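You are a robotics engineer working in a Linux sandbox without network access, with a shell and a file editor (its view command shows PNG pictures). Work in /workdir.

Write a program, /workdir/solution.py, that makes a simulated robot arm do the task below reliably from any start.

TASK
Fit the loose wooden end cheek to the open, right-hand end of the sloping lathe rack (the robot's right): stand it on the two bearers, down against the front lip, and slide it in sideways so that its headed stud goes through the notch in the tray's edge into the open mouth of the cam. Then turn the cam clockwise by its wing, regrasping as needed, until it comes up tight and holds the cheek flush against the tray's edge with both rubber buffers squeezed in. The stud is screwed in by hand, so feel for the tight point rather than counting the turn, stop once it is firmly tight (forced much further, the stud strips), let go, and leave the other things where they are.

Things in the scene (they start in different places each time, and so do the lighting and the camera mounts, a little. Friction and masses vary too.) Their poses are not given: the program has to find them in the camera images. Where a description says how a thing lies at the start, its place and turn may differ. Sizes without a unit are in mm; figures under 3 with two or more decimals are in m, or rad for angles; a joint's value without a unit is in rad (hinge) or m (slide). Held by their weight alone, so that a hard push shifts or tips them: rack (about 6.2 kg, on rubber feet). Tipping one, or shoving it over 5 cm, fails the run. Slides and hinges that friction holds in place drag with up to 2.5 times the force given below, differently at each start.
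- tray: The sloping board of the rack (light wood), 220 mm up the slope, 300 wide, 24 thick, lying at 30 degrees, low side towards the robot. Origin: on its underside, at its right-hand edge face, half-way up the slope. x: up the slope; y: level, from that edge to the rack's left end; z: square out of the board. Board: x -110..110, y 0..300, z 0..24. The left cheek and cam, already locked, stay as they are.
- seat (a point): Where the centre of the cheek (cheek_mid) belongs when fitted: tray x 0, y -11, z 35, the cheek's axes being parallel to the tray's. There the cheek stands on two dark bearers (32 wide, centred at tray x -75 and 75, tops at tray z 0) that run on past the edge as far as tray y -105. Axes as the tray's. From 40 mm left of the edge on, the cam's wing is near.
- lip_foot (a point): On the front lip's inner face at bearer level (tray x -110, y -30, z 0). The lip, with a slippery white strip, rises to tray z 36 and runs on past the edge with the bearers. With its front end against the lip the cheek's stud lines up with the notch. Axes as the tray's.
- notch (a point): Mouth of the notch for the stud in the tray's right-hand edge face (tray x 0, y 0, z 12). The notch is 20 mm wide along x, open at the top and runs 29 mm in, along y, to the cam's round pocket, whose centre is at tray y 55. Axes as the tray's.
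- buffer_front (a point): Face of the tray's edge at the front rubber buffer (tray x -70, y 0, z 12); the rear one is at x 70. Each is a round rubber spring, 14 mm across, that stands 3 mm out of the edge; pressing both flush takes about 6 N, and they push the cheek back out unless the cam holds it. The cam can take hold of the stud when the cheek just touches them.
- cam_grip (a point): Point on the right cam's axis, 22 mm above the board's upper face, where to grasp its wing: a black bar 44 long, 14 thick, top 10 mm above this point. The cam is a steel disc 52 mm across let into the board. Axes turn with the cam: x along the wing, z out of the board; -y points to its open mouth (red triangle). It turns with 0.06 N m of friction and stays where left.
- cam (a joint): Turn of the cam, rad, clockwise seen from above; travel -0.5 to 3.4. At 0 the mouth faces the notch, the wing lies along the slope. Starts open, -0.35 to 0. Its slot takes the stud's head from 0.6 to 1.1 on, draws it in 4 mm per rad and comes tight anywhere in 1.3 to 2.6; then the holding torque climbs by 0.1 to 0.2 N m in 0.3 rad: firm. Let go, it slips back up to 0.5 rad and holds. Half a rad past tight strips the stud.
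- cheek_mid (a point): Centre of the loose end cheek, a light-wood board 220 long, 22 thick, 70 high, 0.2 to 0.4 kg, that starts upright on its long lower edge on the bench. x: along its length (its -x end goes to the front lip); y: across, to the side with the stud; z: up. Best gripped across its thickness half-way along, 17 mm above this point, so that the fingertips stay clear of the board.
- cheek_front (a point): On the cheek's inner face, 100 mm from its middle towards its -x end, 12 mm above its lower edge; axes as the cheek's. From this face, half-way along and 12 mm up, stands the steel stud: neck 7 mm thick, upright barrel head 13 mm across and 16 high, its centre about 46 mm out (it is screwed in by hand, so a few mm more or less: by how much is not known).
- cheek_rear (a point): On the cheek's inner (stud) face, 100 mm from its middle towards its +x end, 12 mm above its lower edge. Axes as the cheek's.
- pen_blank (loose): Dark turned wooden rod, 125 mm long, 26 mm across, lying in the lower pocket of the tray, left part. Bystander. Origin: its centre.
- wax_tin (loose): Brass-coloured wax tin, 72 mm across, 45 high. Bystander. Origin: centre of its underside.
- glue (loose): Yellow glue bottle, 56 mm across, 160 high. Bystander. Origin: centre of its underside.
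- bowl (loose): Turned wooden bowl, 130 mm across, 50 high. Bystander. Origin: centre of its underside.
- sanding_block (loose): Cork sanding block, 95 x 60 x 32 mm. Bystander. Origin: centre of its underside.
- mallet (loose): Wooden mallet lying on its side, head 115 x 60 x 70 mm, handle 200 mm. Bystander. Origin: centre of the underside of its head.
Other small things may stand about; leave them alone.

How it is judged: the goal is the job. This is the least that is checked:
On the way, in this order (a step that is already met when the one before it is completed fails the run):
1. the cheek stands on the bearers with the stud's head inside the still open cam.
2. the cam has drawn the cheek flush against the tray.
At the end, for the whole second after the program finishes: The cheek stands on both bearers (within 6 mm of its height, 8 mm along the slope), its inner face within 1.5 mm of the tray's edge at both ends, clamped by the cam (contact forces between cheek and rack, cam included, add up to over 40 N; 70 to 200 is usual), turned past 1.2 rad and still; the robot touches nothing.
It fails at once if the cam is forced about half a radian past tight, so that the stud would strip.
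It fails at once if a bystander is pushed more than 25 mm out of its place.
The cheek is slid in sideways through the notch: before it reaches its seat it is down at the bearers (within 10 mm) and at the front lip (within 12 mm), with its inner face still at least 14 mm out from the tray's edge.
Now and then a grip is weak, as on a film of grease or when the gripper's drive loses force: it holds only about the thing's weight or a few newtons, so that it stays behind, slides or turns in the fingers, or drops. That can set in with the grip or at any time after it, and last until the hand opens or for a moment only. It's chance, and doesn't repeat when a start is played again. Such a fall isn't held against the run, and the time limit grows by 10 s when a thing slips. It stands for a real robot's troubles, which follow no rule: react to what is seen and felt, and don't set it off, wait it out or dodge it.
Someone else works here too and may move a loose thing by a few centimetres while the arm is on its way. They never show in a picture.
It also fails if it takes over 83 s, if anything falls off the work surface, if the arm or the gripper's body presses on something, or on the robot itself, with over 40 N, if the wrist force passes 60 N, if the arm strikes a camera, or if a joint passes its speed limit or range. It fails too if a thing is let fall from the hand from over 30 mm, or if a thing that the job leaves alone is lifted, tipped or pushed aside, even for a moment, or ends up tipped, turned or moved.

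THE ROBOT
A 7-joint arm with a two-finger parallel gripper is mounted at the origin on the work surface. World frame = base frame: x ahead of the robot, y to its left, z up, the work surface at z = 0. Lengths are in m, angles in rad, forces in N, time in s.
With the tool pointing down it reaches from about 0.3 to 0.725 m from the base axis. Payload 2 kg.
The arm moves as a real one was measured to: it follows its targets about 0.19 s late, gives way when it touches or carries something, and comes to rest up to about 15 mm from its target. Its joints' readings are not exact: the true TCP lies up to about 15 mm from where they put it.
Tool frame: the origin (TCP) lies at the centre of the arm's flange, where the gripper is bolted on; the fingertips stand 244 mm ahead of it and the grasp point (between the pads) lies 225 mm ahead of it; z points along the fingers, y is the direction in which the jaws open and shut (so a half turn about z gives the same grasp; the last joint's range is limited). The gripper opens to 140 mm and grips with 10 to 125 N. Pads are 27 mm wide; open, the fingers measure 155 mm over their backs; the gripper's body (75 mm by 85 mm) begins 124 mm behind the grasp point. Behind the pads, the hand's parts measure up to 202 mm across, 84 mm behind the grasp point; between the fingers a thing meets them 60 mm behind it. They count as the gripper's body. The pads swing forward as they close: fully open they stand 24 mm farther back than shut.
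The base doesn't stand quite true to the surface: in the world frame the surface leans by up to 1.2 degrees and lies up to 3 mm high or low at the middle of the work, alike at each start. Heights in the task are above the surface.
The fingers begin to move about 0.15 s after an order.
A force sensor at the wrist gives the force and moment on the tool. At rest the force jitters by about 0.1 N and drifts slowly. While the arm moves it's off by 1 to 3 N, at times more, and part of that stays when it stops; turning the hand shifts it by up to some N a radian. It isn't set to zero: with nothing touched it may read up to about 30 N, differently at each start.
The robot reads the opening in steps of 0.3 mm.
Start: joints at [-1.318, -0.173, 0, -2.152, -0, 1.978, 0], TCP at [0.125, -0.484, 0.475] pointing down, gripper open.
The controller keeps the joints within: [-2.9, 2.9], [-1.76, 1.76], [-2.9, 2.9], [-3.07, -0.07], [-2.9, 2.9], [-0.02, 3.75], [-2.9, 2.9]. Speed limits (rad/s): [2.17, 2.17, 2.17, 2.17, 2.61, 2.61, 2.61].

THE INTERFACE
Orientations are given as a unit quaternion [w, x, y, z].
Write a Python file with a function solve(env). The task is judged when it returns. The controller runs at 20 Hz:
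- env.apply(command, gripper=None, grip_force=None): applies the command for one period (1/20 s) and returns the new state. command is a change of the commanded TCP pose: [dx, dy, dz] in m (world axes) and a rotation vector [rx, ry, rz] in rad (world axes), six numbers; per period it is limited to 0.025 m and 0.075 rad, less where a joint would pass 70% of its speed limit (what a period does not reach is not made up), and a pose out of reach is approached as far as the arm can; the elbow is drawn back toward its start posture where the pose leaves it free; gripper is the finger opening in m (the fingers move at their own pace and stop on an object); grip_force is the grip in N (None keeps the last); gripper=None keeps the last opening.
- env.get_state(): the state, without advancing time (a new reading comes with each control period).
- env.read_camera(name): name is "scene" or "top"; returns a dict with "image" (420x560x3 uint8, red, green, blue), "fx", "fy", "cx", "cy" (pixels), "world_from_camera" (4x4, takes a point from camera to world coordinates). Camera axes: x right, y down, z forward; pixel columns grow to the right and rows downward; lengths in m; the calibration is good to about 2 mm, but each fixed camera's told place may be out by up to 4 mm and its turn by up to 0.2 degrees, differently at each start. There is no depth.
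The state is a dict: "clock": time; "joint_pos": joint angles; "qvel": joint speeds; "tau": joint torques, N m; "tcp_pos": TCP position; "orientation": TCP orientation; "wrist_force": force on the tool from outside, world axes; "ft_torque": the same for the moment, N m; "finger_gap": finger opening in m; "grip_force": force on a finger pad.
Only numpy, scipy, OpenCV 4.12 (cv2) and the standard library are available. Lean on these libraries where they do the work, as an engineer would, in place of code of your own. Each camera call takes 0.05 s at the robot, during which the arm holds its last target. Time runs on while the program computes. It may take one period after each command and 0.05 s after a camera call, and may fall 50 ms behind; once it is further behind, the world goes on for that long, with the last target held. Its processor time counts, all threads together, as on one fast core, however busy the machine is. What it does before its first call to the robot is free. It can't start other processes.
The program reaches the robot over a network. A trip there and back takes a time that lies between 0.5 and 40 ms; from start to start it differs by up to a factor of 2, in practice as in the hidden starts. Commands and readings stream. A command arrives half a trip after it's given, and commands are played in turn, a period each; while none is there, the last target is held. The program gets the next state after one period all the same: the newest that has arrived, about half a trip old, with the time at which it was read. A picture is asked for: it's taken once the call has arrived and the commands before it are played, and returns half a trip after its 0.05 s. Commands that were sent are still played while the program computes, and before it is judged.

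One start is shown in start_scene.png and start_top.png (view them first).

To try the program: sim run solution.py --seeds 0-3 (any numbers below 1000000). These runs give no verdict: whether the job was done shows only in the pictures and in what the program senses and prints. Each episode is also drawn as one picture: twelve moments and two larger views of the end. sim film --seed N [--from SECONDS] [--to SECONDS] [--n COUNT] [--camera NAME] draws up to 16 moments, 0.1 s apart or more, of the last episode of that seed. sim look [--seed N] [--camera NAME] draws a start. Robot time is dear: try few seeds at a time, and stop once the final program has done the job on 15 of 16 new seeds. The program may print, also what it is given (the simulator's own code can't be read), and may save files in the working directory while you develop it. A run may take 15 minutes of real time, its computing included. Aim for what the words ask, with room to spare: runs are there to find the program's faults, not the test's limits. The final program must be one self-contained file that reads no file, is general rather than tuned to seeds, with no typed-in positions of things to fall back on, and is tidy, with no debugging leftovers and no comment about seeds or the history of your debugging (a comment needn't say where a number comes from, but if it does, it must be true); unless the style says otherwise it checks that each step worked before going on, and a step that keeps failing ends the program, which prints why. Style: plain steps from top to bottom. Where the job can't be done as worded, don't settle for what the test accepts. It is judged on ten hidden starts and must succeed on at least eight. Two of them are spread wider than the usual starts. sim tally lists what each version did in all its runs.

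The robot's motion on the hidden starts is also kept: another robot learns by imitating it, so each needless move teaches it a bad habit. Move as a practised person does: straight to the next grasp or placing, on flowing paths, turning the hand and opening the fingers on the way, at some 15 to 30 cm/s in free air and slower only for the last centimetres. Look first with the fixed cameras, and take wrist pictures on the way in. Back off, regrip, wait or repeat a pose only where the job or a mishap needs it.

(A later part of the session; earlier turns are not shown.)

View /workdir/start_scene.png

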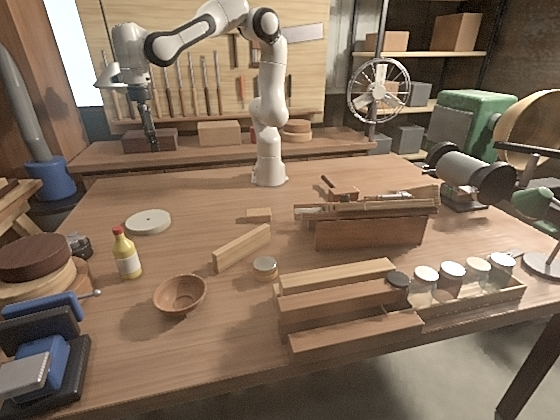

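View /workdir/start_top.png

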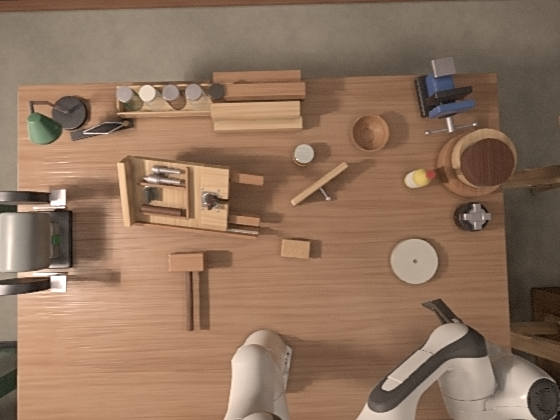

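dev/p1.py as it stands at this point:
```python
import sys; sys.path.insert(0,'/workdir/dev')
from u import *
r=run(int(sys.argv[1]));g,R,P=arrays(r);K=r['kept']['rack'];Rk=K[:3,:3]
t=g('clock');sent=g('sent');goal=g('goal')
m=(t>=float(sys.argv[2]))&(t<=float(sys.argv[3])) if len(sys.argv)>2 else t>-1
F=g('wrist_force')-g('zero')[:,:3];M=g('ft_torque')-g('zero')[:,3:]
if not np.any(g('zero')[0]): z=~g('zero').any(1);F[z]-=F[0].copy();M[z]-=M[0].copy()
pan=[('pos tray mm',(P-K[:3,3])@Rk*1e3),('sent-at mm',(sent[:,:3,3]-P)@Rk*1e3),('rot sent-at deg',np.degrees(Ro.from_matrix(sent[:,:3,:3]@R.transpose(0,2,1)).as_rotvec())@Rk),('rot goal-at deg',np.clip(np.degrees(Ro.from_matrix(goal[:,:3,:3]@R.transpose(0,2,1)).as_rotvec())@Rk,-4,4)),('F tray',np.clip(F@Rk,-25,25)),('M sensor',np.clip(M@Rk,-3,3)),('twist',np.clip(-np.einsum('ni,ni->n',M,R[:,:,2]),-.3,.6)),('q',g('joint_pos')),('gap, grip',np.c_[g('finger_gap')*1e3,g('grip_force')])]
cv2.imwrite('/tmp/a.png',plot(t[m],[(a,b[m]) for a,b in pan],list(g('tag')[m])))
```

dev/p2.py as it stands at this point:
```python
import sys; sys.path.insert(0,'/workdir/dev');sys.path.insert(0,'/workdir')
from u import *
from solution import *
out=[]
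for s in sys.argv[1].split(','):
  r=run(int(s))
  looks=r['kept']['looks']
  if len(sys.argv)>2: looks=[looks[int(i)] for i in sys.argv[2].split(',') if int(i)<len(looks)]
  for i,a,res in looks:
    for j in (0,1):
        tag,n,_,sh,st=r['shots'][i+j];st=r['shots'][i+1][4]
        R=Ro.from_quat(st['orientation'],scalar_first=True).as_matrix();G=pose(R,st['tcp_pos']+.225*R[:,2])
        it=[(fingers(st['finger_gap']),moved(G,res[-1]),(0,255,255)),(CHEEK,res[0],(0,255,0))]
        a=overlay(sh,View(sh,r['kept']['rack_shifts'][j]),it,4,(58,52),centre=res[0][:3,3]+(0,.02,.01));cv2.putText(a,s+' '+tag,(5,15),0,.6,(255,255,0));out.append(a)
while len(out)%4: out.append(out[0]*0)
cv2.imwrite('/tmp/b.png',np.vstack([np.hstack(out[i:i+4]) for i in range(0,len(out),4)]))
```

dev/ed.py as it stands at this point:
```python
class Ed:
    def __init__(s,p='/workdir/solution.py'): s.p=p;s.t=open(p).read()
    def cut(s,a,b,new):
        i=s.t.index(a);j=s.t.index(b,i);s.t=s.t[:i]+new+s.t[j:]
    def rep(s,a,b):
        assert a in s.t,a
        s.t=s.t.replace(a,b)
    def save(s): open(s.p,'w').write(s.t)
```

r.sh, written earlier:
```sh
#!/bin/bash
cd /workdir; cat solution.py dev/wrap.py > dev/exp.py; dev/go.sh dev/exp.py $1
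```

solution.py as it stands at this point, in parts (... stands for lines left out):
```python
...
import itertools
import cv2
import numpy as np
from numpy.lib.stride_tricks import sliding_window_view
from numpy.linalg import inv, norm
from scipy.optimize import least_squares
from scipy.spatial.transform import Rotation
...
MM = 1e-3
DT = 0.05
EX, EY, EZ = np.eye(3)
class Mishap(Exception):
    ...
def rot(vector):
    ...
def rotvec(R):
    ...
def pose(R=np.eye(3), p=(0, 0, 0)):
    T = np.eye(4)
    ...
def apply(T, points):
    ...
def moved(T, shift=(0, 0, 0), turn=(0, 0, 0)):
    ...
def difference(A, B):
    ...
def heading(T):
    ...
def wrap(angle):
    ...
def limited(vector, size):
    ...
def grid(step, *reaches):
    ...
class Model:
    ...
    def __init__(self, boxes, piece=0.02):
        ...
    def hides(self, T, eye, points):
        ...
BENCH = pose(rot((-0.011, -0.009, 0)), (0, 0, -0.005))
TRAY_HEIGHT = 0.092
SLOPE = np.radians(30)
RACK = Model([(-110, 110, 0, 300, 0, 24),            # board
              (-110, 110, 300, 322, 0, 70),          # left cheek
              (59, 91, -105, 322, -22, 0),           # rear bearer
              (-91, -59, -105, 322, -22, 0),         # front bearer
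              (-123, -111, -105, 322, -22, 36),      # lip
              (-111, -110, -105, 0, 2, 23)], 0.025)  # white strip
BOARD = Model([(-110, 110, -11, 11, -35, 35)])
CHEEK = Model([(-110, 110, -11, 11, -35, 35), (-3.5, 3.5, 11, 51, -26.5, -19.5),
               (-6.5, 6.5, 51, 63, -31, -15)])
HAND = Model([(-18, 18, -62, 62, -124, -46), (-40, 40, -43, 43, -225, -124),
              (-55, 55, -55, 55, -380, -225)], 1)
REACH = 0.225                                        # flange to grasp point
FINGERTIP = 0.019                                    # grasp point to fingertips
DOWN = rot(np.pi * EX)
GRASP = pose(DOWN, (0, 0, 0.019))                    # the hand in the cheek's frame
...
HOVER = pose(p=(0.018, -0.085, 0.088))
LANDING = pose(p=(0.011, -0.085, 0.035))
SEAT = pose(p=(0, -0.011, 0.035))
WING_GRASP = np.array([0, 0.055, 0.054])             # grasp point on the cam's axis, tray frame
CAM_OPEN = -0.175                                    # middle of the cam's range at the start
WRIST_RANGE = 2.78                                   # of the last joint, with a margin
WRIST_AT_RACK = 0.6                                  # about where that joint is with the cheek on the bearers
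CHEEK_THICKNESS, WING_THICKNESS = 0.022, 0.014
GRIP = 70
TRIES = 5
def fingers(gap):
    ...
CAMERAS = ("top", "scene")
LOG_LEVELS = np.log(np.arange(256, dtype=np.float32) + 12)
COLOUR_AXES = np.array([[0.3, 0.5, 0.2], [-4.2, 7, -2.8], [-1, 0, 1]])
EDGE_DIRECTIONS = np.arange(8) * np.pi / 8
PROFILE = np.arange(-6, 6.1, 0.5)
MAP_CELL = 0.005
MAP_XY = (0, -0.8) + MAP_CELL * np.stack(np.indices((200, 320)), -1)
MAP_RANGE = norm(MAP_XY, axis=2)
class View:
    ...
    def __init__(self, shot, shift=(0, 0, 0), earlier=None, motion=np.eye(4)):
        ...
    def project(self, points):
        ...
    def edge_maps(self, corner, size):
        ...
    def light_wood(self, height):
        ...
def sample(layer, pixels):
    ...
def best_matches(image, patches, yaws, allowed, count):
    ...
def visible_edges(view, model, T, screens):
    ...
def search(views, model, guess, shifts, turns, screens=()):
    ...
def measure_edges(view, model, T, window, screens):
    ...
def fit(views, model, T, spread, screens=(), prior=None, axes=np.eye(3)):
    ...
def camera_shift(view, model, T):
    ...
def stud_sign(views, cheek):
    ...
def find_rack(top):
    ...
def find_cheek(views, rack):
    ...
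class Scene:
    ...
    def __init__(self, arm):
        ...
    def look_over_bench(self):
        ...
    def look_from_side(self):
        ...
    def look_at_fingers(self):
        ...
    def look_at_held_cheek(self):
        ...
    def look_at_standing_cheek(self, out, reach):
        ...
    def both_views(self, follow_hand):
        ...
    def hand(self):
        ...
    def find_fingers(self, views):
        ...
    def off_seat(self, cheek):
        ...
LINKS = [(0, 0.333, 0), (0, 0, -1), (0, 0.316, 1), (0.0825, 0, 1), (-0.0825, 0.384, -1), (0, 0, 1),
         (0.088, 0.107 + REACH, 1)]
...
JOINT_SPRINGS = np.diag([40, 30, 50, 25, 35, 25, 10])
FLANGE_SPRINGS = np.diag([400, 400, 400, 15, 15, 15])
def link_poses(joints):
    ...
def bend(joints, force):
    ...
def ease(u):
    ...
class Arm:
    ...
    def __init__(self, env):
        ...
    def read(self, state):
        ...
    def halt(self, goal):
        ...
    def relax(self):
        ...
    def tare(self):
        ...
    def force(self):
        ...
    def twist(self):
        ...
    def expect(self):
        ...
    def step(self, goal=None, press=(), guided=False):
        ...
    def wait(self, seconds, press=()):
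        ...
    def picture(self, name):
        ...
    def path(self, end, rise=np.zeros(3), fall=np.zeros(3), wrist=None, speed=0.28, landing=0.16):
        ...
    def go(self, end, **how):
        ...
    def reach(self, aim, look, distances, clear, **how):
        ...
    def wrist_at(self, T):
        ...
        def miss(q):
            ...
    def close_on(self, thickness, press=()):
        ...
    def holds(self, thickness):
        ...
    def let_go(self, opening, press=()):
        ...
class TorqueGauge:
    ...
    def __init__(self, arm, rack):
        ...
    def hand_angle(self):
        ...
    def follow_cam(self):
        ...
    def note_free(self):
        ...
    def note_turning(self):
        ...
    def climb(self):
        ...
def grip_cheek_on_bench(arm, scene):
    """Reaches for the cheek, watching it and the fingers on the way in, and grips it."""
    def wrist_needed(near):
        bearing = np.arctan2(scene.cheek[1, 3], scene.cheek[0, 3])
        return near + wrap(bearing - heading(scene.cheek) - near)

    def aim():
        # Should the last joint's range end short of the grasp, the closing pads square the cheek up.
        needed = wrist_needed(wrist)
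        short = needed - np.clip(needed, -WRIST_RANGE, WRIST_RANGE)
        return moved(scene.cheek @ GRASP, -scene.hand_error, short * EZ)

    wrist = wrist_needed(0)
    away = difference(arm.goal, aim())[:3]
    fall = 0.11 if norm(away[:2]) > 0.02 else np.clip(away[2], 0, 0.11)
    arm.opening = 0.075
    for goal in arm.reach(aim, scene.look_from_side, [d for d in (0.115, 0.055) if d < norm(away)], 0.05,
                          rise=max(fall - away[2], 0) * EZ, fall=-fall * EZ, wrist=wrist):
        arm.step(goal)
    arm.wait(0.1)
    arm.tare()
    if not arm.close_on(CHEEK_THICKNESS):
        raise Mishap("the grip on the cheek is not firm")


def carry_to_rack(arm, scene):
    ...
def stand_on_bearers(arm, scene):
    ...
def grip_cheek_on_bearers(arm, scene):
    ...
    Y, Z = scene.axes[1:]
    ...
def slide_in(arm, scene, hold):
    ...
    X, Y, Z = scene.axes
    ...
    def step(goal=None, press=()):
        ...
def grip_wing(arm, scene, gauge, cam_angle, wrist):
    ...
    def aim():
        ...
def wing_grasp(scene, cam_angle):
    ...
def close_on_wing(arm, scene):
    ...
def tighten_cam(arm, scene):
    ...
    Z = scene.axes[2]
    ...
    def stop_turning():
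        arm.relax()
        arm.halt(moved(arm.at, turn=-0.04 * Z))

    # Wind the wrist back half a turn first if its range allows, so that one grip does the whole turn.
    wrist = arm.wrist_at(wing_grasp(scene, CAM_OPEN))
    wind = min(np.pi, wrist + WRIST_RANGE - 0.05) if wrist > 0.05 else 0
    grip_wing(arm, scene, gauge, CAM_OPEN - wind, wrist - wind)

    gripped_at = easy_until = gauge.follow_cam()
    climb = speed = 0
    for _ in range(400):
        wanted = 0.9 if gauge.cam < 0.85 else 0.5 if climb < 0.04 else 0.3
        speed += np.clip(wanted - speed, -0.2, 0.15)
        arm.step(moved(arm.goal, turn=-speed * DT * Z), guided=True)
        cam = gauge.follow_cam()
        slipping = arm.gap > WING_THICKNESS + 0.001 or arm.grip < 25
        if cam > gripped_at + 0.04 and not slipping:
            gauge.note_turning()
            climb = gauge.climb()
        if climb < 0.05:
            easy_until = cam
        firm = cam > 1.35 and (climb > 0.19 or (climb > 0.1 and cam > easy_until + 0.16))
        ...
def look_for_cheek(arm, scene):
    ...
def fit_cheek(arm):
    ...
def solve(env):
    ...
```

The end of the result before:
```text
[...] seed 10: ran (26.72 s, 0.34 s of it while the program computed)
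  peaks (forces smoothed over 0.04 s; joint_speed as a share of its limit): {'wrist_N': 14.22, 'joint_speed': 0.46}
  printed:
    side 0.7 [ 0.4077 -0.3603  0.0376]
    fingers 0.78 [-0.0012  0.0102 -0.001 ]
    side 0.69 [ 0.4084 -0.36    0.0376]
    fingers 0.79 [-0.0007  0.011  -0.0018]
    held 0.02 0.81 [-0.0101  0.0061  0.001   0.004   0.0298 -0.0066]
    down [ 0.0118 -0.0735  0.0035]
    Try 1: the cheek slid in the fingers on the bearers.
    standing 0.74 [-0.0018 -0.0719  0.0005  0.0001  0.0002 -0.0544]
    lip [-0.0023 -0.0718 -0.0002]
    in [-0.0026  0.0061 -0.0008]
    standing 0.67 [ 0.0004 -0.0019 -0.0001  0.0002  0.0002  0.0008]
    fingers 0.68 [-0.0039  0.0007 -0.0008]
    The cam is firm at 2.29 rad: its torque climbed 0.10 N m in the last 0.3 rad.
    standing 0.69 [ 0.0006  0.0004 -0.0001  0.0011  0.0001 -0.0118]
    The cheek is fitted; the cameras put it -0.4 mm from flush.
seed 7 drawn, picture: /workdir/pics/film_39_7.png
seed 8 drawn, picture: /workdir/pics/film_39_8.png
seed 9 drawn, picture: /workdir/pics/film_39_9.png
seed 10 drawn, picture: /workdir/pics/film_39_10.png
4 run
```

```bash
cd /workdir; python3 dev/p1.py 10; cp /tmp/a.png /tmp/c.png; python3 dev/p3.py 7,8,10; python3 dev/p2.py 7,8,9,10 2,3
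```

View /tmp/c.png

View /tmp/a.png

View /tmp/b.png

```text
7 [ 0.00030025 -0.15837807 -0.11134133] 0.009878633623231225
8 [ 0.0007787  -0.09684806 -0.1145212 ] 0.00940596993918932
10 [ 0.00315287 -0.32760977 -0.91281063] 0.011360884882409364
```

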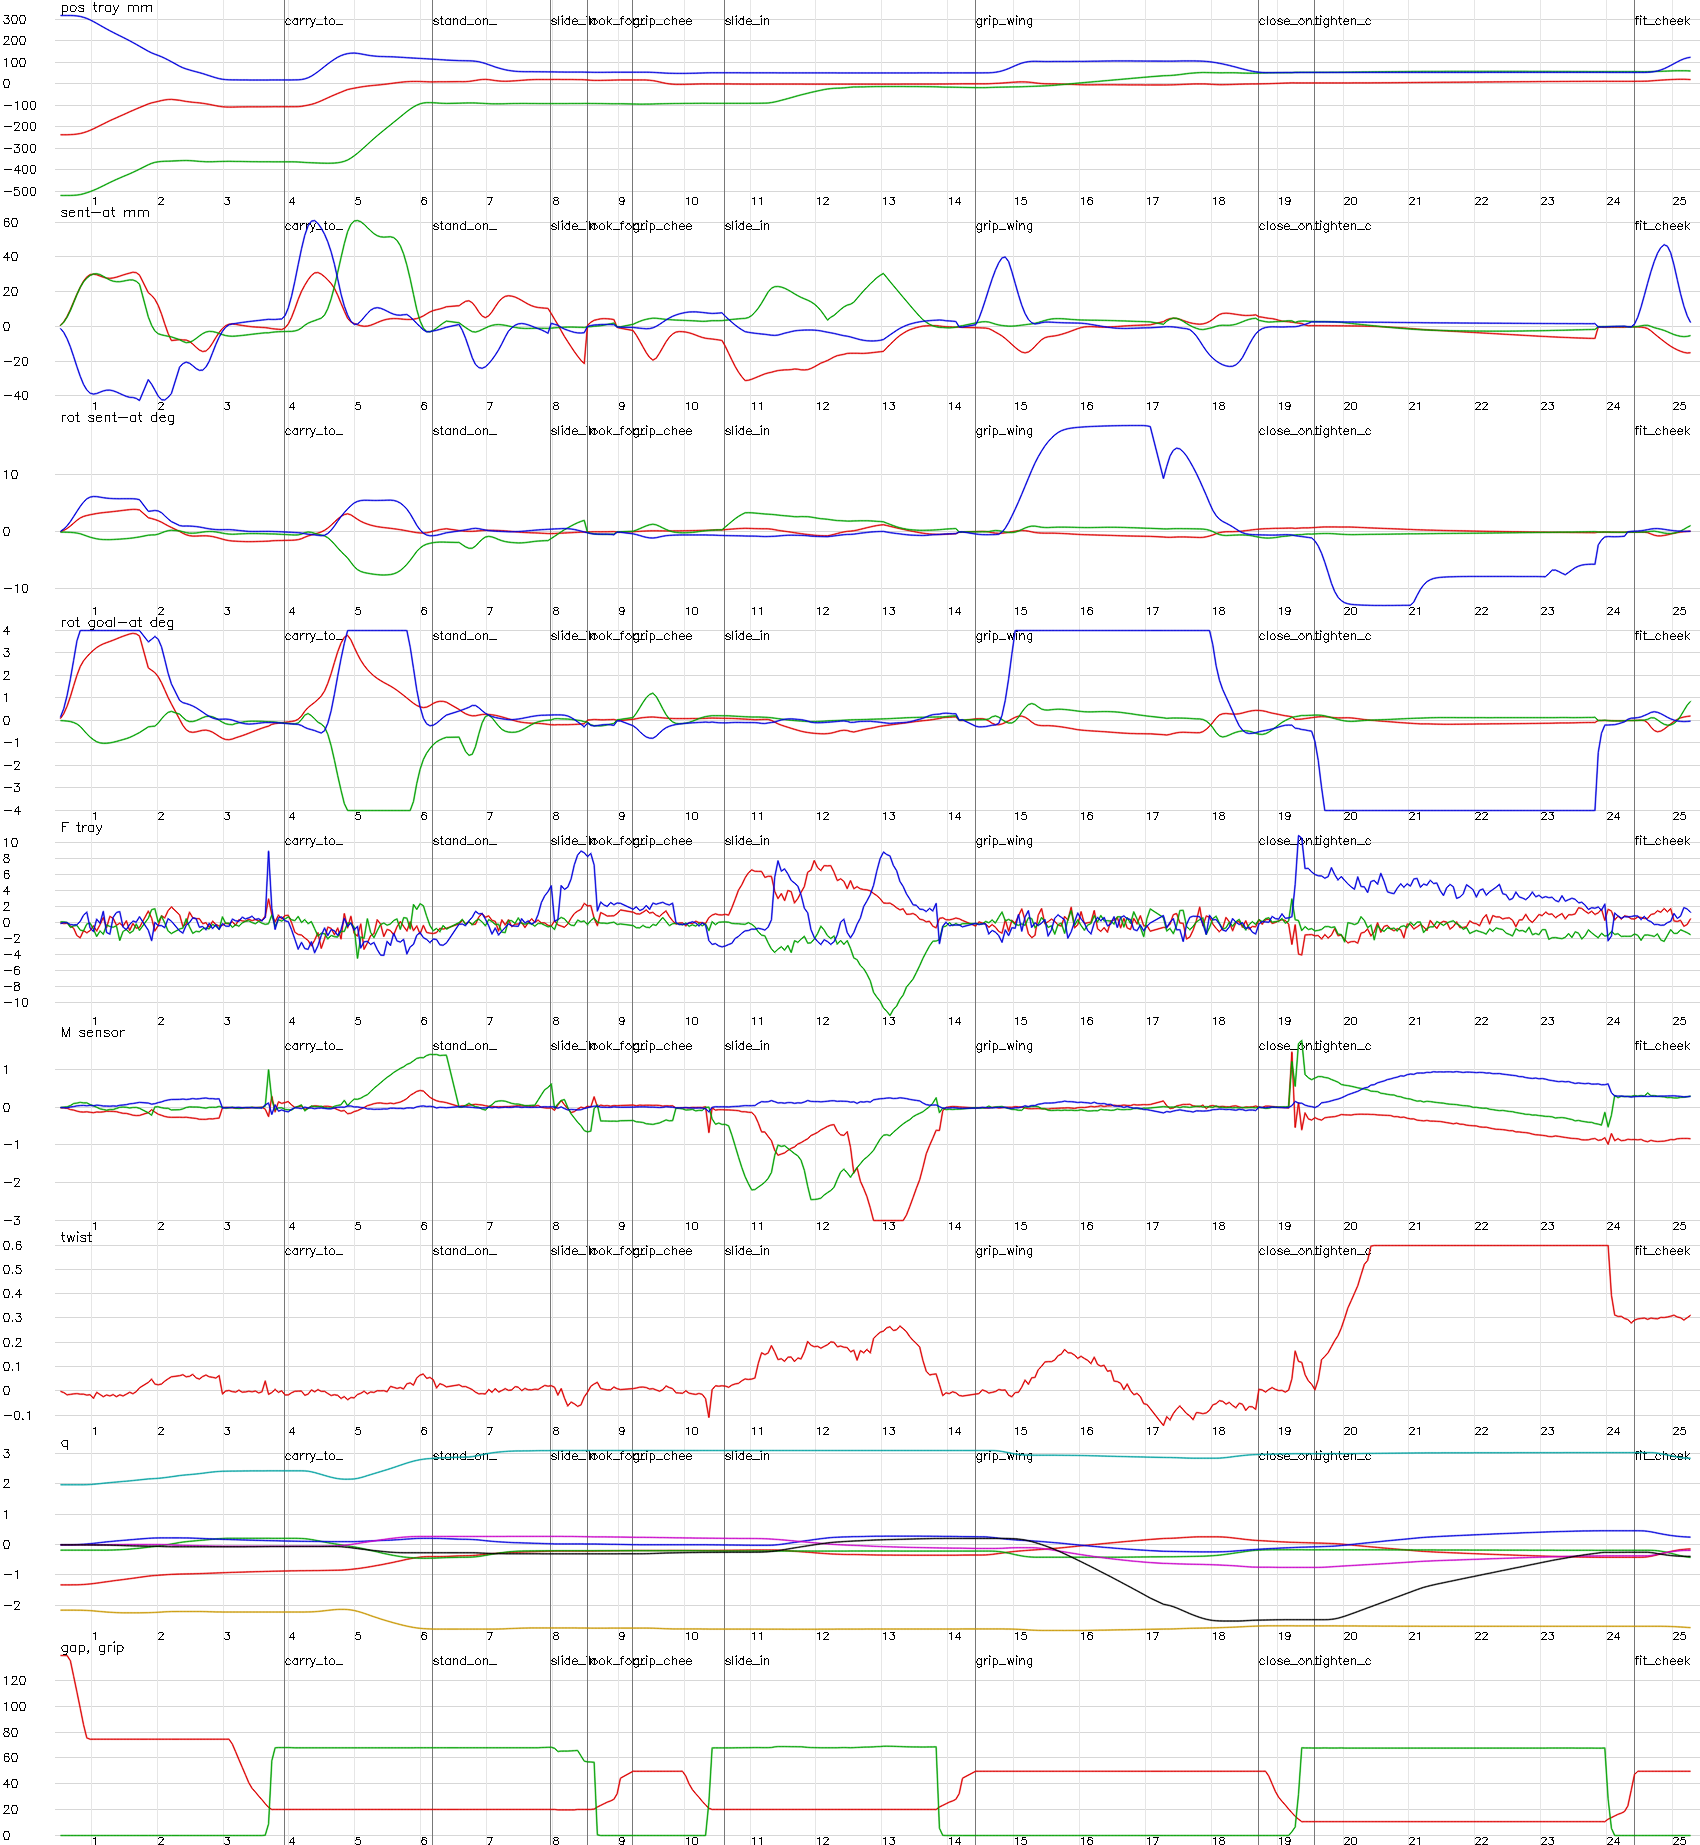

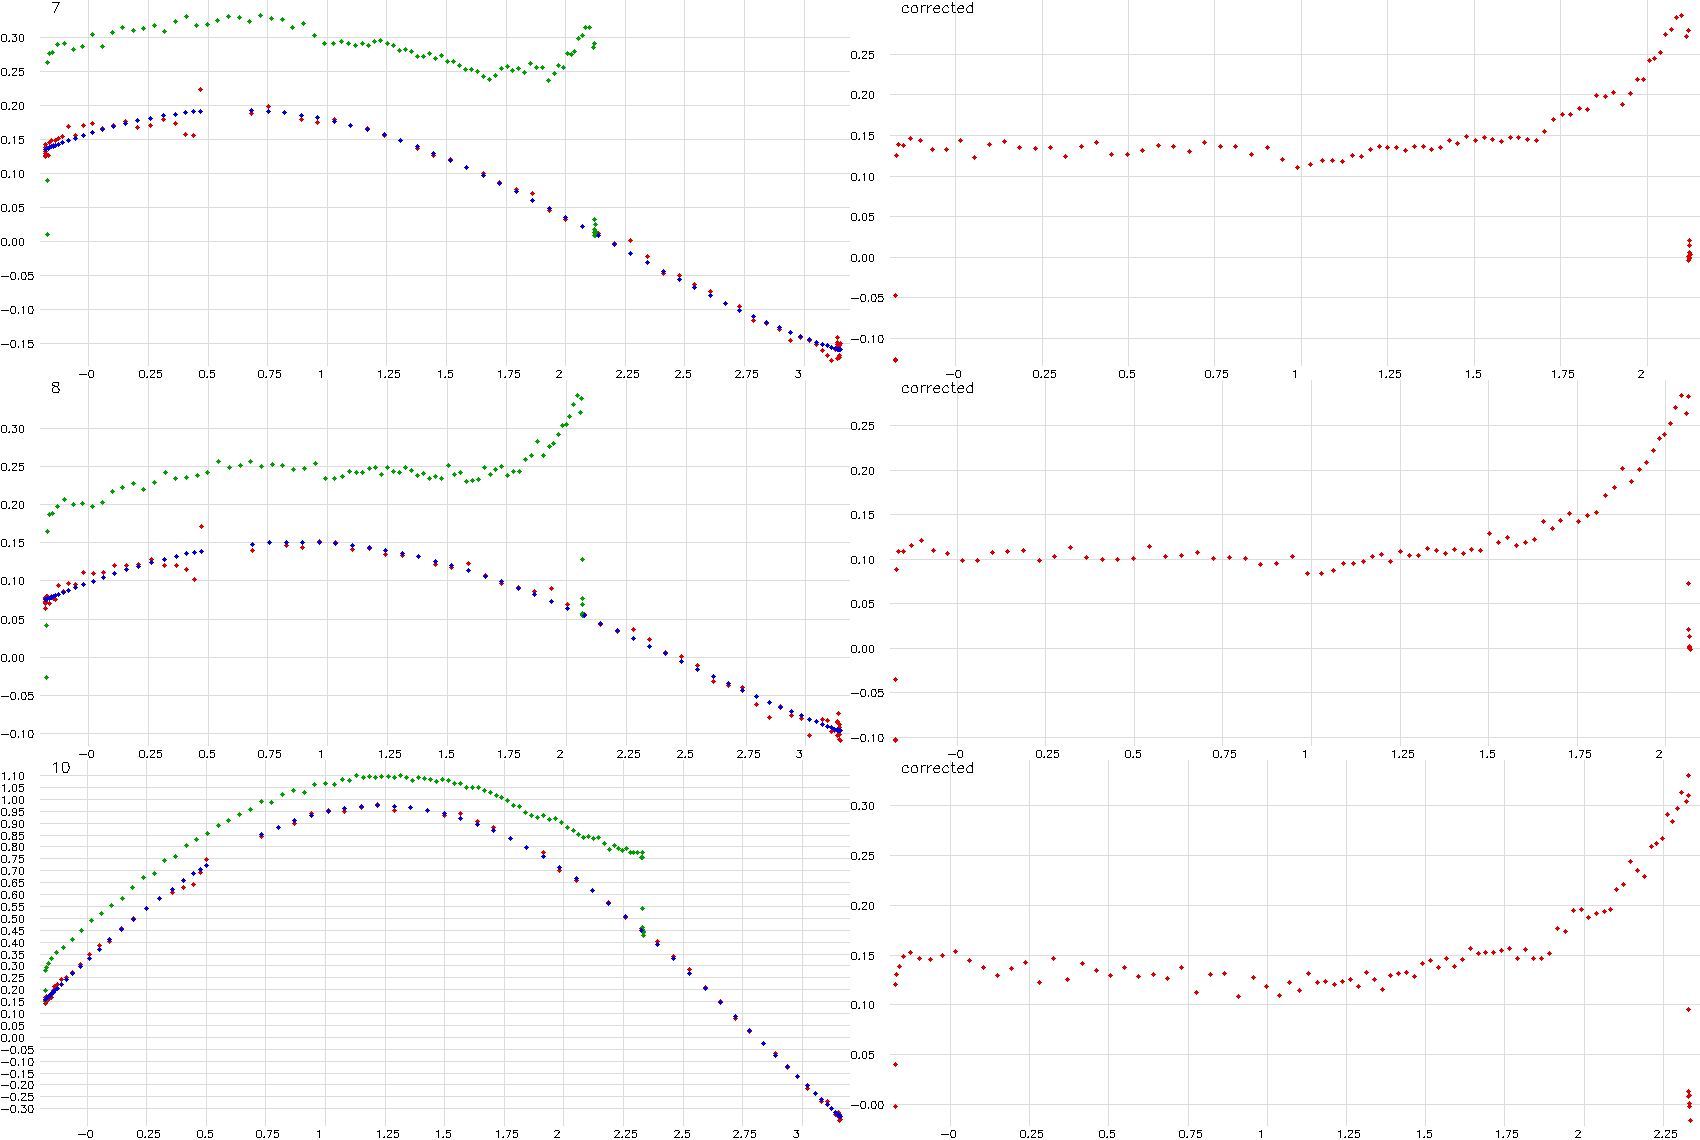

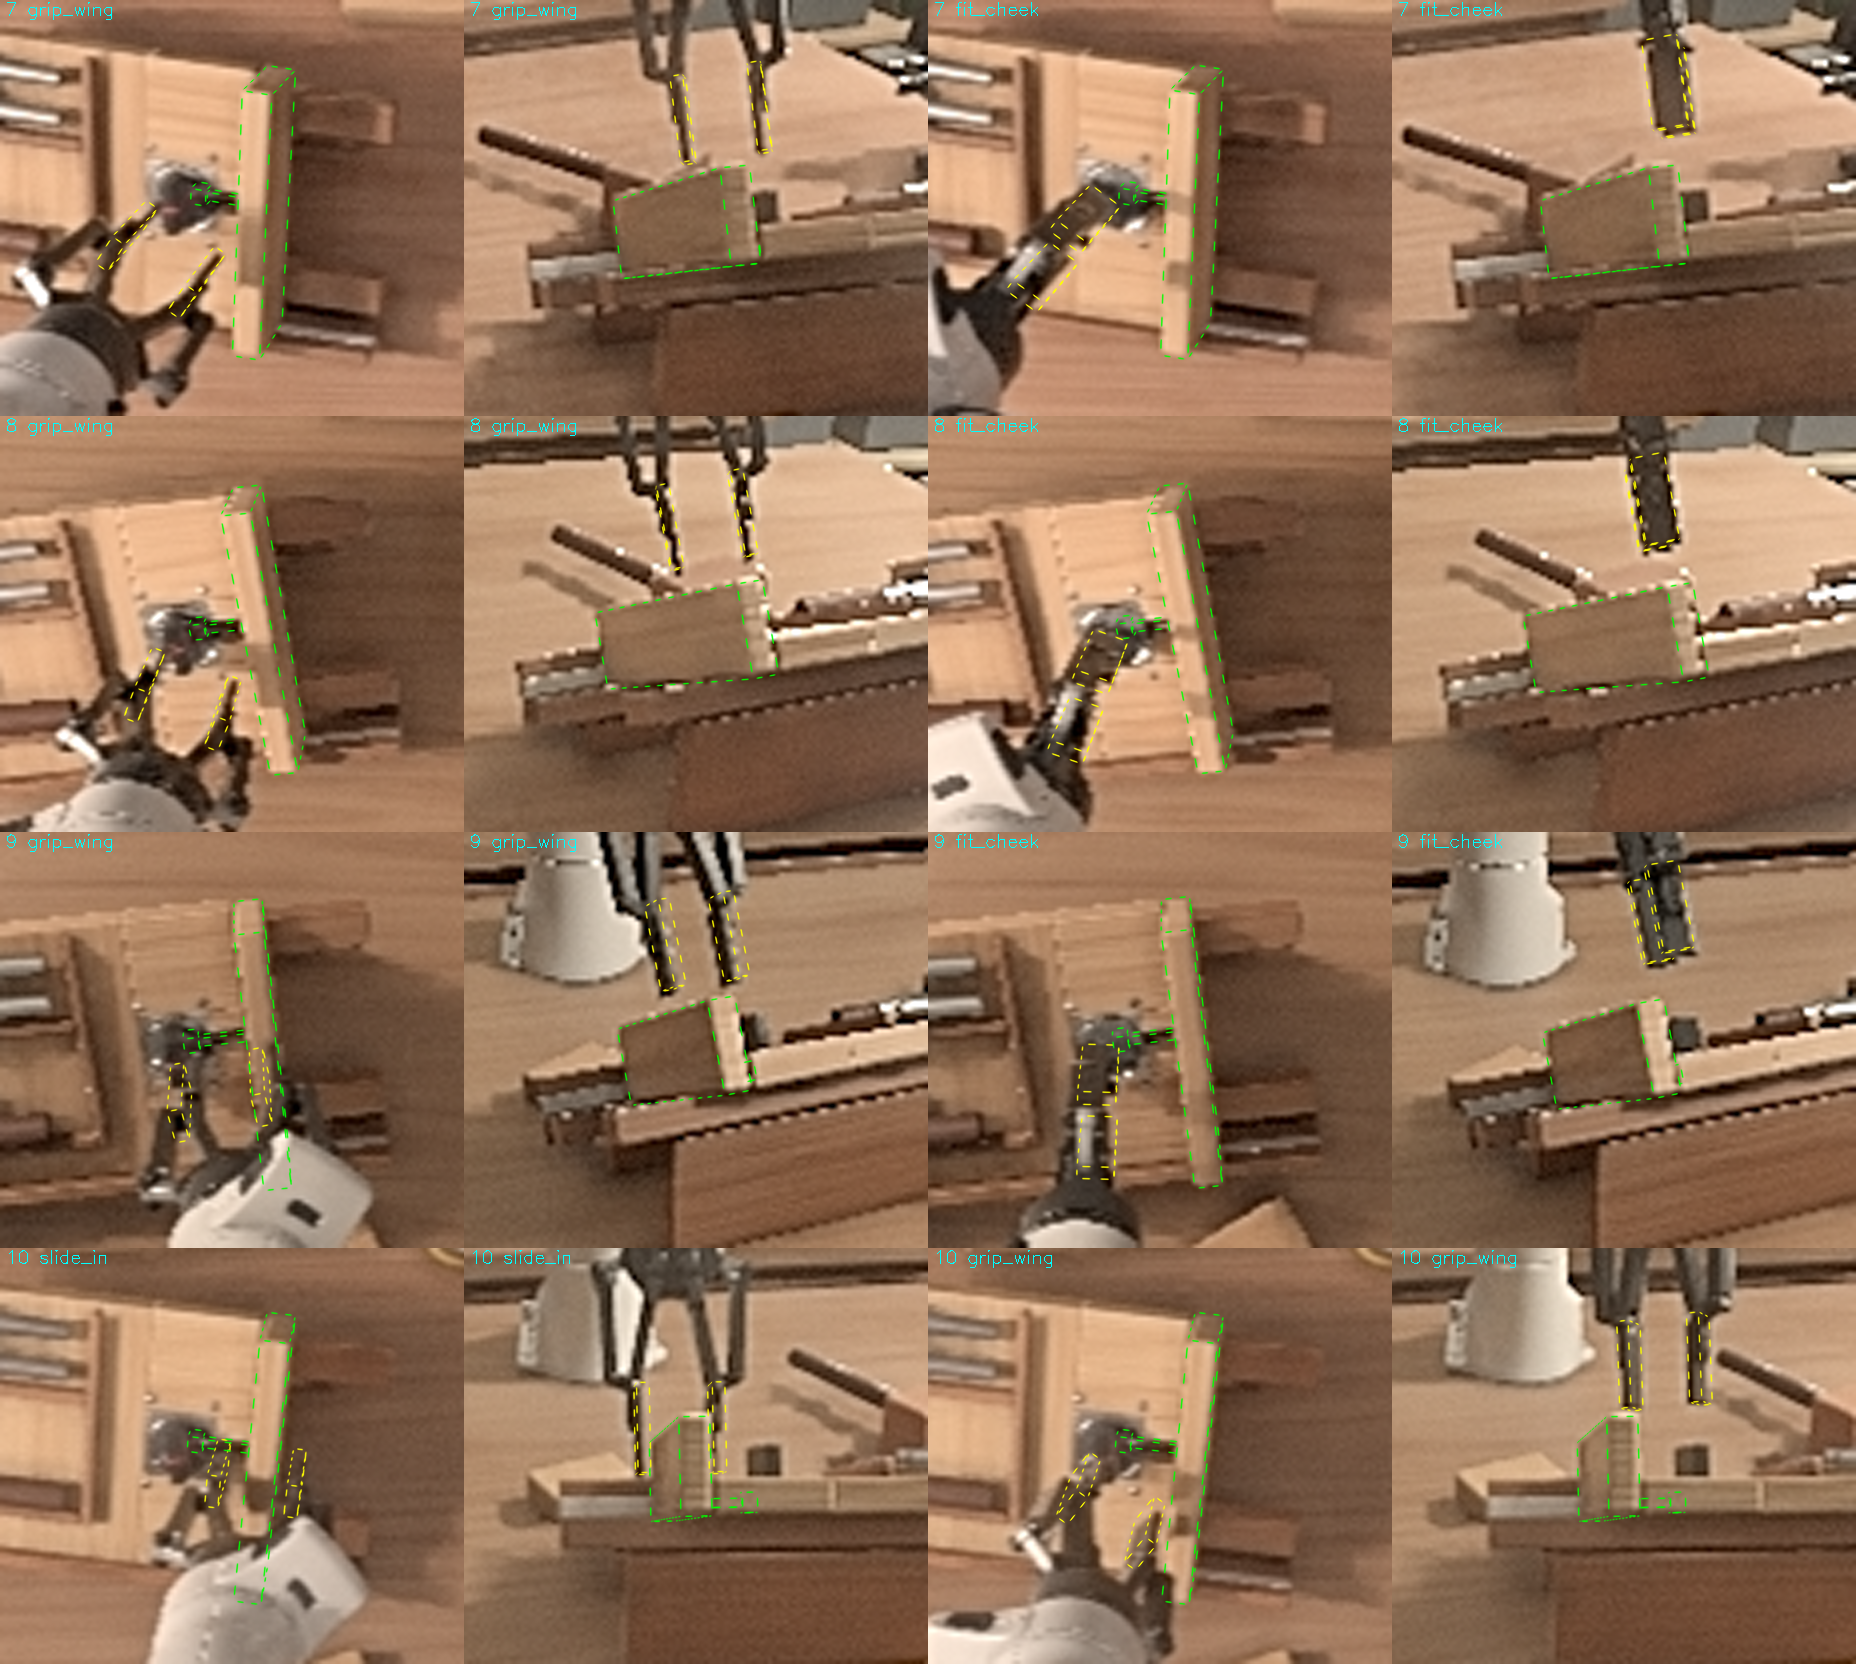

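```bash
cd /workdir; python3 - <<'E'
import sys; sys.path.insert(0,'dev')
from ed import Ed
e=Ed()
e.rep("(climb > 0.1 and cam > easy_until + 0.16)","(climb > 0.115 and cam > easy_until + 0.16)")
e.rep('''fall=-fall * EZ, wrist=wrist):
        arm.step(goal)
''','''fall=-fall * EZ, wrist=wrist):
        arm.step(goal)
        if arm.at[2, 3] > 0.13:
            arm.tare()
        elif arm.force[2] > 12:
            arm.relax()
            arm.go(moved(arm.goal, 0.05 * EZ))
            raise Mishap("the fingers met something on the way down to the cheek")
''')
e.rep("    arm.opening = 0.075\n","    arm.opening = 0.075\n    arm.tare()\n")
e.save()
E
dev/r.sh 11-18
```

```text
seed 11: ran (35.33 s, 0.36 s of it while the program computed)
  peaks (forces smoothed over 0.04 s; joint_speed as a share of its limit): {'wrist_N': 12.57, 'joint_speed': 0.61}
  printed:
    side 0.78 [ 0.5432 -0.284   0.038 ]
    fingers 0.57 [-0.0011  0.0064  0.0014]
    side 0.81 [ 0.5426 -0.2841  0.038 ]
    fingers 0.59 [-0.0011  0.0042  0.0026]
    held 0.02 0.77 [-0.0107 -0.0024  0.0094 -0.0018  0.02   -0.0058]
    down [ 0.0122 -0.0739  0.0047]
    lip [ 0.0006 -0.0708  0.0046]
    Try 1: the cheek slid in the fingers on the bearers.
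    standing 0.76 [-0.0001 -0.0707  0.0012 -0.     -0.0002 -0.0043]
    Try 2: the cheek slid in the fingers on the bearers.
    standing 0.74 [ 0.0006 -0.0699  0.0005  0.0006 -0.     -0.0287]
    lip [-0.0002 -0.0695 -0.0001]
    in [-0.0005  0.0036 -0.0001]
    standing 0.67 [-0.0081 -0.0031  0.0003 -0.0004 -0.0003  0.0163]
    Try 3: the cheek did not stay against the buffers.
    standing 0.74 [-0.0023 -0.003   0.0002 -0.0004 -0.0001  0.0132]
    lip [-0.0027 -0.0037 -0.0002]
    in [-0.0025  0.0015  0.0002]
    standing 0.75 [-0.0008 -0.0032  0.0004 -0.0002 -0.0003  0.0166]
    fingers 0.73 [-0.0077 -0.0066  0.0061]
    The cam is firm at 1.66 rad: its torque climbed 0.16 N m in the last 0.3 rad.
    standing 0.75 [-0.0005  0.0006  0.0003 -0.0009 -0.0005  0.0067]
    The cheek is fitted; the cameras put it -0.6 mm from flush.
seed 12: ran (25.61 s, 0.35 s of it while the program computed)
  peaks (forces smoothed over 0.04 s; joint_speed as a share of its limit): {'wrist_N': 12.19, 'joint_speed': 0.54}
  printed:
    side 0.72 [ 0.4114 -0.3346  0.0373]
    fingers 0.64 [-0.0003  0.0109 -0.0027]
    side 0.62 [ 0.4112 -0.3346  0.0374]
    fingers 0.73 [-0.0008  0.0115 -0.0017]
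    held 0.02 0.82 [-0.007   0.003   0.0007 -0.0002  0.012  -0.0038]
    down [ 0.0122 -0.0732  0.002 ]
    lip [-0.0024 -0.0703  0.0016]
    in [-0.0024  0.0043  0.0023]
    standing 0.83 [-0.0024 -0.0019  0.0004 -0.0005 -0.0006 -0.0017]
    fingers 0.65 [-0.0048 -0.0018  0.004 ]
    The cam is firm at 1.81 rad: its torque climbed 0.17 N m in the last 0.3 rad.
    standing 0.84 [-0.0009  0.0004  0.0005 -0.0007 -0.0007  0.001 ]
    The cheek is fitted; the cameras put it -0.4 mm from flush.
seed 13: ran (30.25 s, 0.52 s of it while the program computed)
  peaks (forces smoothed over 0.04 s; joint_speed as a share of its limit): {'wrist_N': 15.4, 'joint_speed': 0.62}; upsets: ['cheek was moved 32 mm at 1.7 s']
  printed:
    side 0.83 [ 0.4758 -0.2919  0.0374]
    fingers 0.65 [-0.0002  0.0132 -0.0014]
    side 0.83 [ 0.4766 -0.2918  0.0375]
    fingers 0.59 [ 0.001   0.011  -0.0009]
    Try 1: the grip went weak, so the cheek was set down again.
    side 0.76 [ 0.4749 -0.2905  0.0375]
    held 0.02 0.66 [-0.0071  0.001  -0.0008  0.0006 -0.0029 -0.0004]
    held 0.12 0.7 [-0.0019  0.0002  0.0039 -0.004   0.0755  0.0044]
    held -0.08 0.67 [-0.0066  0.0008 -0.0014  0.0016 -0.0142 -0.0003]
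    held 0.22 0.55 [ 0.0053 -0.      0.0161 -0.0004  0.1988 -0.0056]
    held -0.18 0.55 [-0.0116  0.0012 -0.0121  0.0028 -0.1163  0.0082]
    held 0.32 0.46 [ 0.0061 -0.      0.0155 -0.0005  0.2714 -0.0063]
    held -0.28 0.46 [-0.0035 -0.0013 -0.0028 -0.0008 -0.2169  0.0037]
    held 0.42 0.49 [-0.0021  0.0039 -0.0116  0.0005  0.3781  0.    ]
    held 0.52 0.44 [ 0.0047  0.0035 -0.0026 -0.004   0.4772  0.0207]
    held 0.62 0.36 [ 0.0088  0.006   0.0149  0.0016  0.66   -0.0058]
    down [ 0.0065 -0.0767  0.0087]
    The cheek met something above the bearers; lifting it to look again.
    held 0.02 0.65 [-0.0061  0.0014 -0.0004  0.0045  0.0224 -0.0041]
    held 0.12 0.67 [-0.0042  0.0012 -0.0001  0.005   0.0372 -0.0008]
    held -0.08 0.63 [-0.0069  0.0017 -0.0025  0.0046 -0.0176 -0.0073]
    held 0.22 0.55 [ 0.0051 -0.0012  0.0161  0.0005  0.1885  0.0033]
    held -0.18 0.55 [-0.0078  0.0018 -0.0038  0.007  -0.0758 -0.0094]
    held 0.32 0.5 [ 3.000e-04  2.000e-03  1.700e-03 -1.700e-03  3.015e-01 -6.000e-03]
    held -0.28 0.41 [-1.050e-02 -7.000e-04 -2.900e-03  4.000e-03 -2.441e-01 -1.000e-04]
    held 0.42 0.42 [ 0.0026 -0.0009  0.0179 -0.005   0.3655  0.0123]
    held 0.52 0.4 [ 0.0033  0.0028 -0.0025 -0.0012  0.4715 -0.0009]
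    held 0.62 0.39 [ 0.0145  0.0049  0.0131  0.0046  0.6831 -0.015 ]
    down [ 0.0114 -0.0753  0.0022]
    lip [-0.0008 -0.0683  0.0016]
    in [-0.0009  0.003   0.0027]
    standing 0.7 [-0.0022 -0.0047  0.0007 -0.0004 -0.0002  0.0289]
    fingers 0.59 [-0.0012 -0.0039  0.0079]
    The cam is firm at 1.62 rad: its torque climbed 0.15 N m in the last 0.3 rad.
    standing 0.72 [-0.0003 -0.0005  0.0012 -0.001  -0.0002  0.0113]
    The cheek is fitted; the cameras put it 0.5 mm from flush.
seed 14: ran (23.92 s, 0.42 s of it while the program computed)
  peaks (forces smoothed over 0.04 s; joint_speed as a share of its limit): {'wrist_N': 11.77, 'joint_speed': 0.48}
  printed:
    side 0.77 [ 0.4503 -0.2169  0.0364]
    fingers 0.78 [ 0.0004  0.0059 -0.0013]
    side 0.79 [ 0.4501 -0.2166  0.0364]
    fingers 0.8 [ 0.0009  0.0076 -0.0015]
    held 0.02 0.83 [-0.0051  0.0086  0.0009 -0.001  -0.0148 -0.0022]
    down [ 0.0117 -0.0744  0.0029]
    lip [-0.0009 -0.0759  0.003 ]
    in [0.0001 0.0031 0.0024]
    standing 0.75 [-0.0017 -0.0009 -0.0001 -0.0001  0.0001 -0.0114]
    fingers 0.6 [-0.0054  0.0014 -0.0011]
    The cam is firm at 1.53 rad: its torque climbed 0.13 N m in the last 0.3 rad.
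    standing 0.77 [-0.0017  0.0002 -0.0004 -0.0002 -0.0002  0.0067]
    The cheek is fitted; the cameras put it -0.2 mm from flush.
seed 15: ran (26.74 s, 0.28 s of it while the program computed)
  peaks (forces smoothed over 0.04 s; joint_speed as a share of its limit): {'wrist_N': 11.21, 'joint_speed': 0.62}
  printed:
    side 0.76 [ 0.4129 -0.3425  0.0375]
    fingers 0.65 [-0.0001  0.0074 -0.    ]
    side 0.74 [ 0.4106 -0.3431  0.0375]
    fingers 0.66 [ 0.      0.0078 -0.001 ]
    held 0.02 0.79 [-0.0083  0.0008  0.0017  0.0008  0.0168 -0.009 ]
    down [ 0.0131 -0.0738  0.0037]
    lip [-0.0016 -0.0713  0.0036]
    in [-0.0015  0.0043  0.0039]
    standing 0.79 [-0.0021 -0.0022  0.0004 -0.0005 -0.0004  0.0008]
    fingers 0.72 [-0.0035 -0.0034  0.0015]
    The cam is firm at 2.45 rad: its torque climbed 0.12 N m in the last 0.3 rad.
    standing 0.76 [-0.0002  0.0008  0.0004 -0.0004 -0.0006  0.0025]
    The cheek is fitted; the cameras put it -0.8 mm from flush.
seed 16: ran (24.71 s, 0.27 s of it while the program computed)
  peaks (forces smoothed over 0.04 s; joint_speed as a share of its limit): {'wrist_N': 12.13, 'joint_speed': 0.46}; upsets: ['cheek was moved 20 mm at 1.4 s']
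  printed:
    side 0.84 [ 0.4287 -0.2992  0.0369]
    fingers 0.66 [-0.0005  0.004  -0.0005]
    side 0.82 [ 0.4291 -0.299   0.0371]
    fingers 0.59 [-0.0015  0.0043  0.002 ]
    held 0.02 0.81 [-0.0095  0.0075  0.0056  0.006   0.0094 -0.0232]
    down [ 0.0124 -0.0736  0.0039]
    lip [-0.0011 -0.0781  0.0042]
    in [-0.0004  0.0066  0.004 ]
    standing 0.82 [-0.0034 -0.0041  0.0004  0.0003 -0.0004  0.0209]
    fingers 0.69 [-0.0063 -0.0023  0.0023]
    The cam is firm at 2.21 rad: its torque climbed 0.12 N m in the last 0.3 rad.
    standing 0.83 [-0.0006  0.0004  0.0005  0.0001 -0.0005  0.0017]
    The cheek is fitted; the cameras put it -0.4 mm from flush.
seed 17: ran (26.87 s, 0.4 s of it while the program computed)
  peaks (forces smoothed over 0.04 s; joint_speed as a share of its limit): {'wrist_N': 11.89, 'joint_speed': 0.51}
  printed:
    side 0.81 [ 0.5111 -0.2345  0.0372]
    fingers 0.65 [-0.0013  0.0056  0.0029]
    side 0.8 [ 0.5113 -0.2346  0.0372]
    fingers 0.71 [-0.0023  0.0061  0.0041]
    held 0.02 0.77 [-0.0115  0.0059  0.0101 -0.0036  0.0162  0.0001]
    down [ 0.0116 -0.0743  0.0032]
    lip [ 0.0013 -0.0726  0.0033]
    in [0.0015 0.0046 0.0036]
    standing 0.73 [-0.0007 -0.004  -0.0003  0.0003  0.0004 -0.0003]
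    fingers 0.65 [-0.0054  0.0004  0.0048]
    The cam is firm at 2.43 rad: its torque climbed 0.12 N m in the last 0.3 rad.
    standing 0.75 [ 0.0001 -0.0007 -0.0002  0.0004  0.0001 -0.0131]
    The cheek is fitted; the cameras put it 0.7 mm from flush.
seed 18: ran (26.17 s, 0.33 s of it while the program computed)
  peaks (forces smoothed over 0.04 s; joint_speed as a share of its limit): {'wrist_N': 11.98, 'joint_speed': 0.52}; upsets: ['cheek was moved 35 mm at 2.2 s']
  printed:
    side 0.78 [ 0.5393 -0.1694  0.0365]
    fingers 0.67 [ 0.001   0.0084 -0.0021]
    side 0.81 [ 0.5399 -0.1696  0.0367]
    fingers 0.71 [ 0.0013  0.0096 -0.0027]
    held 0.02 0.81 [-0.0082  0.0015 -0.0014 -0.0025  0.0032 -0.0008]
    down [ 0.0126 -0.0758  0.0017]
    lip [-0.0031 -0.0691  0.0019]
    in [-0.0029  0.0039  0.0021]
    standing 0.72 [-0.0015 -0.0017  0.0009 -0.0004 -0.0008  0.0149]
    fingers 0.7 [-0.0062 -0.0011 -0.0025]
    The cam is firm at 2.12 rad: its torque climbed 0.12 N m in the last 0.3 rad.
    standing 0.72 [ 0.0004  0.0016  0.0008 -0.0008 -0.0007  0.0064]
    The cheek is fitted; the cameras put it -1.6 mm from flush.
seed 11 drawn, picture: /workdir/pics/film_47_11.png
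seed 12 drawn, picture: /workdir/pics/film_47_12.png
seed 13 drawn, picture: /workdir/pics/film_47_13.png
seed 14 drawn, picture: /workdir/pics/film_47_14.png
seed 15 drawn, picture: /workdir/pics/film_47_15.png
seed 16 drawn, picture: /workdir/pics/film_47_16.png
seed 17 drawn, picture: /workdir/pics/film_47_17.png
seed 18 drawn, picture: /workdir/pics/film_47_18.png
8 run
```

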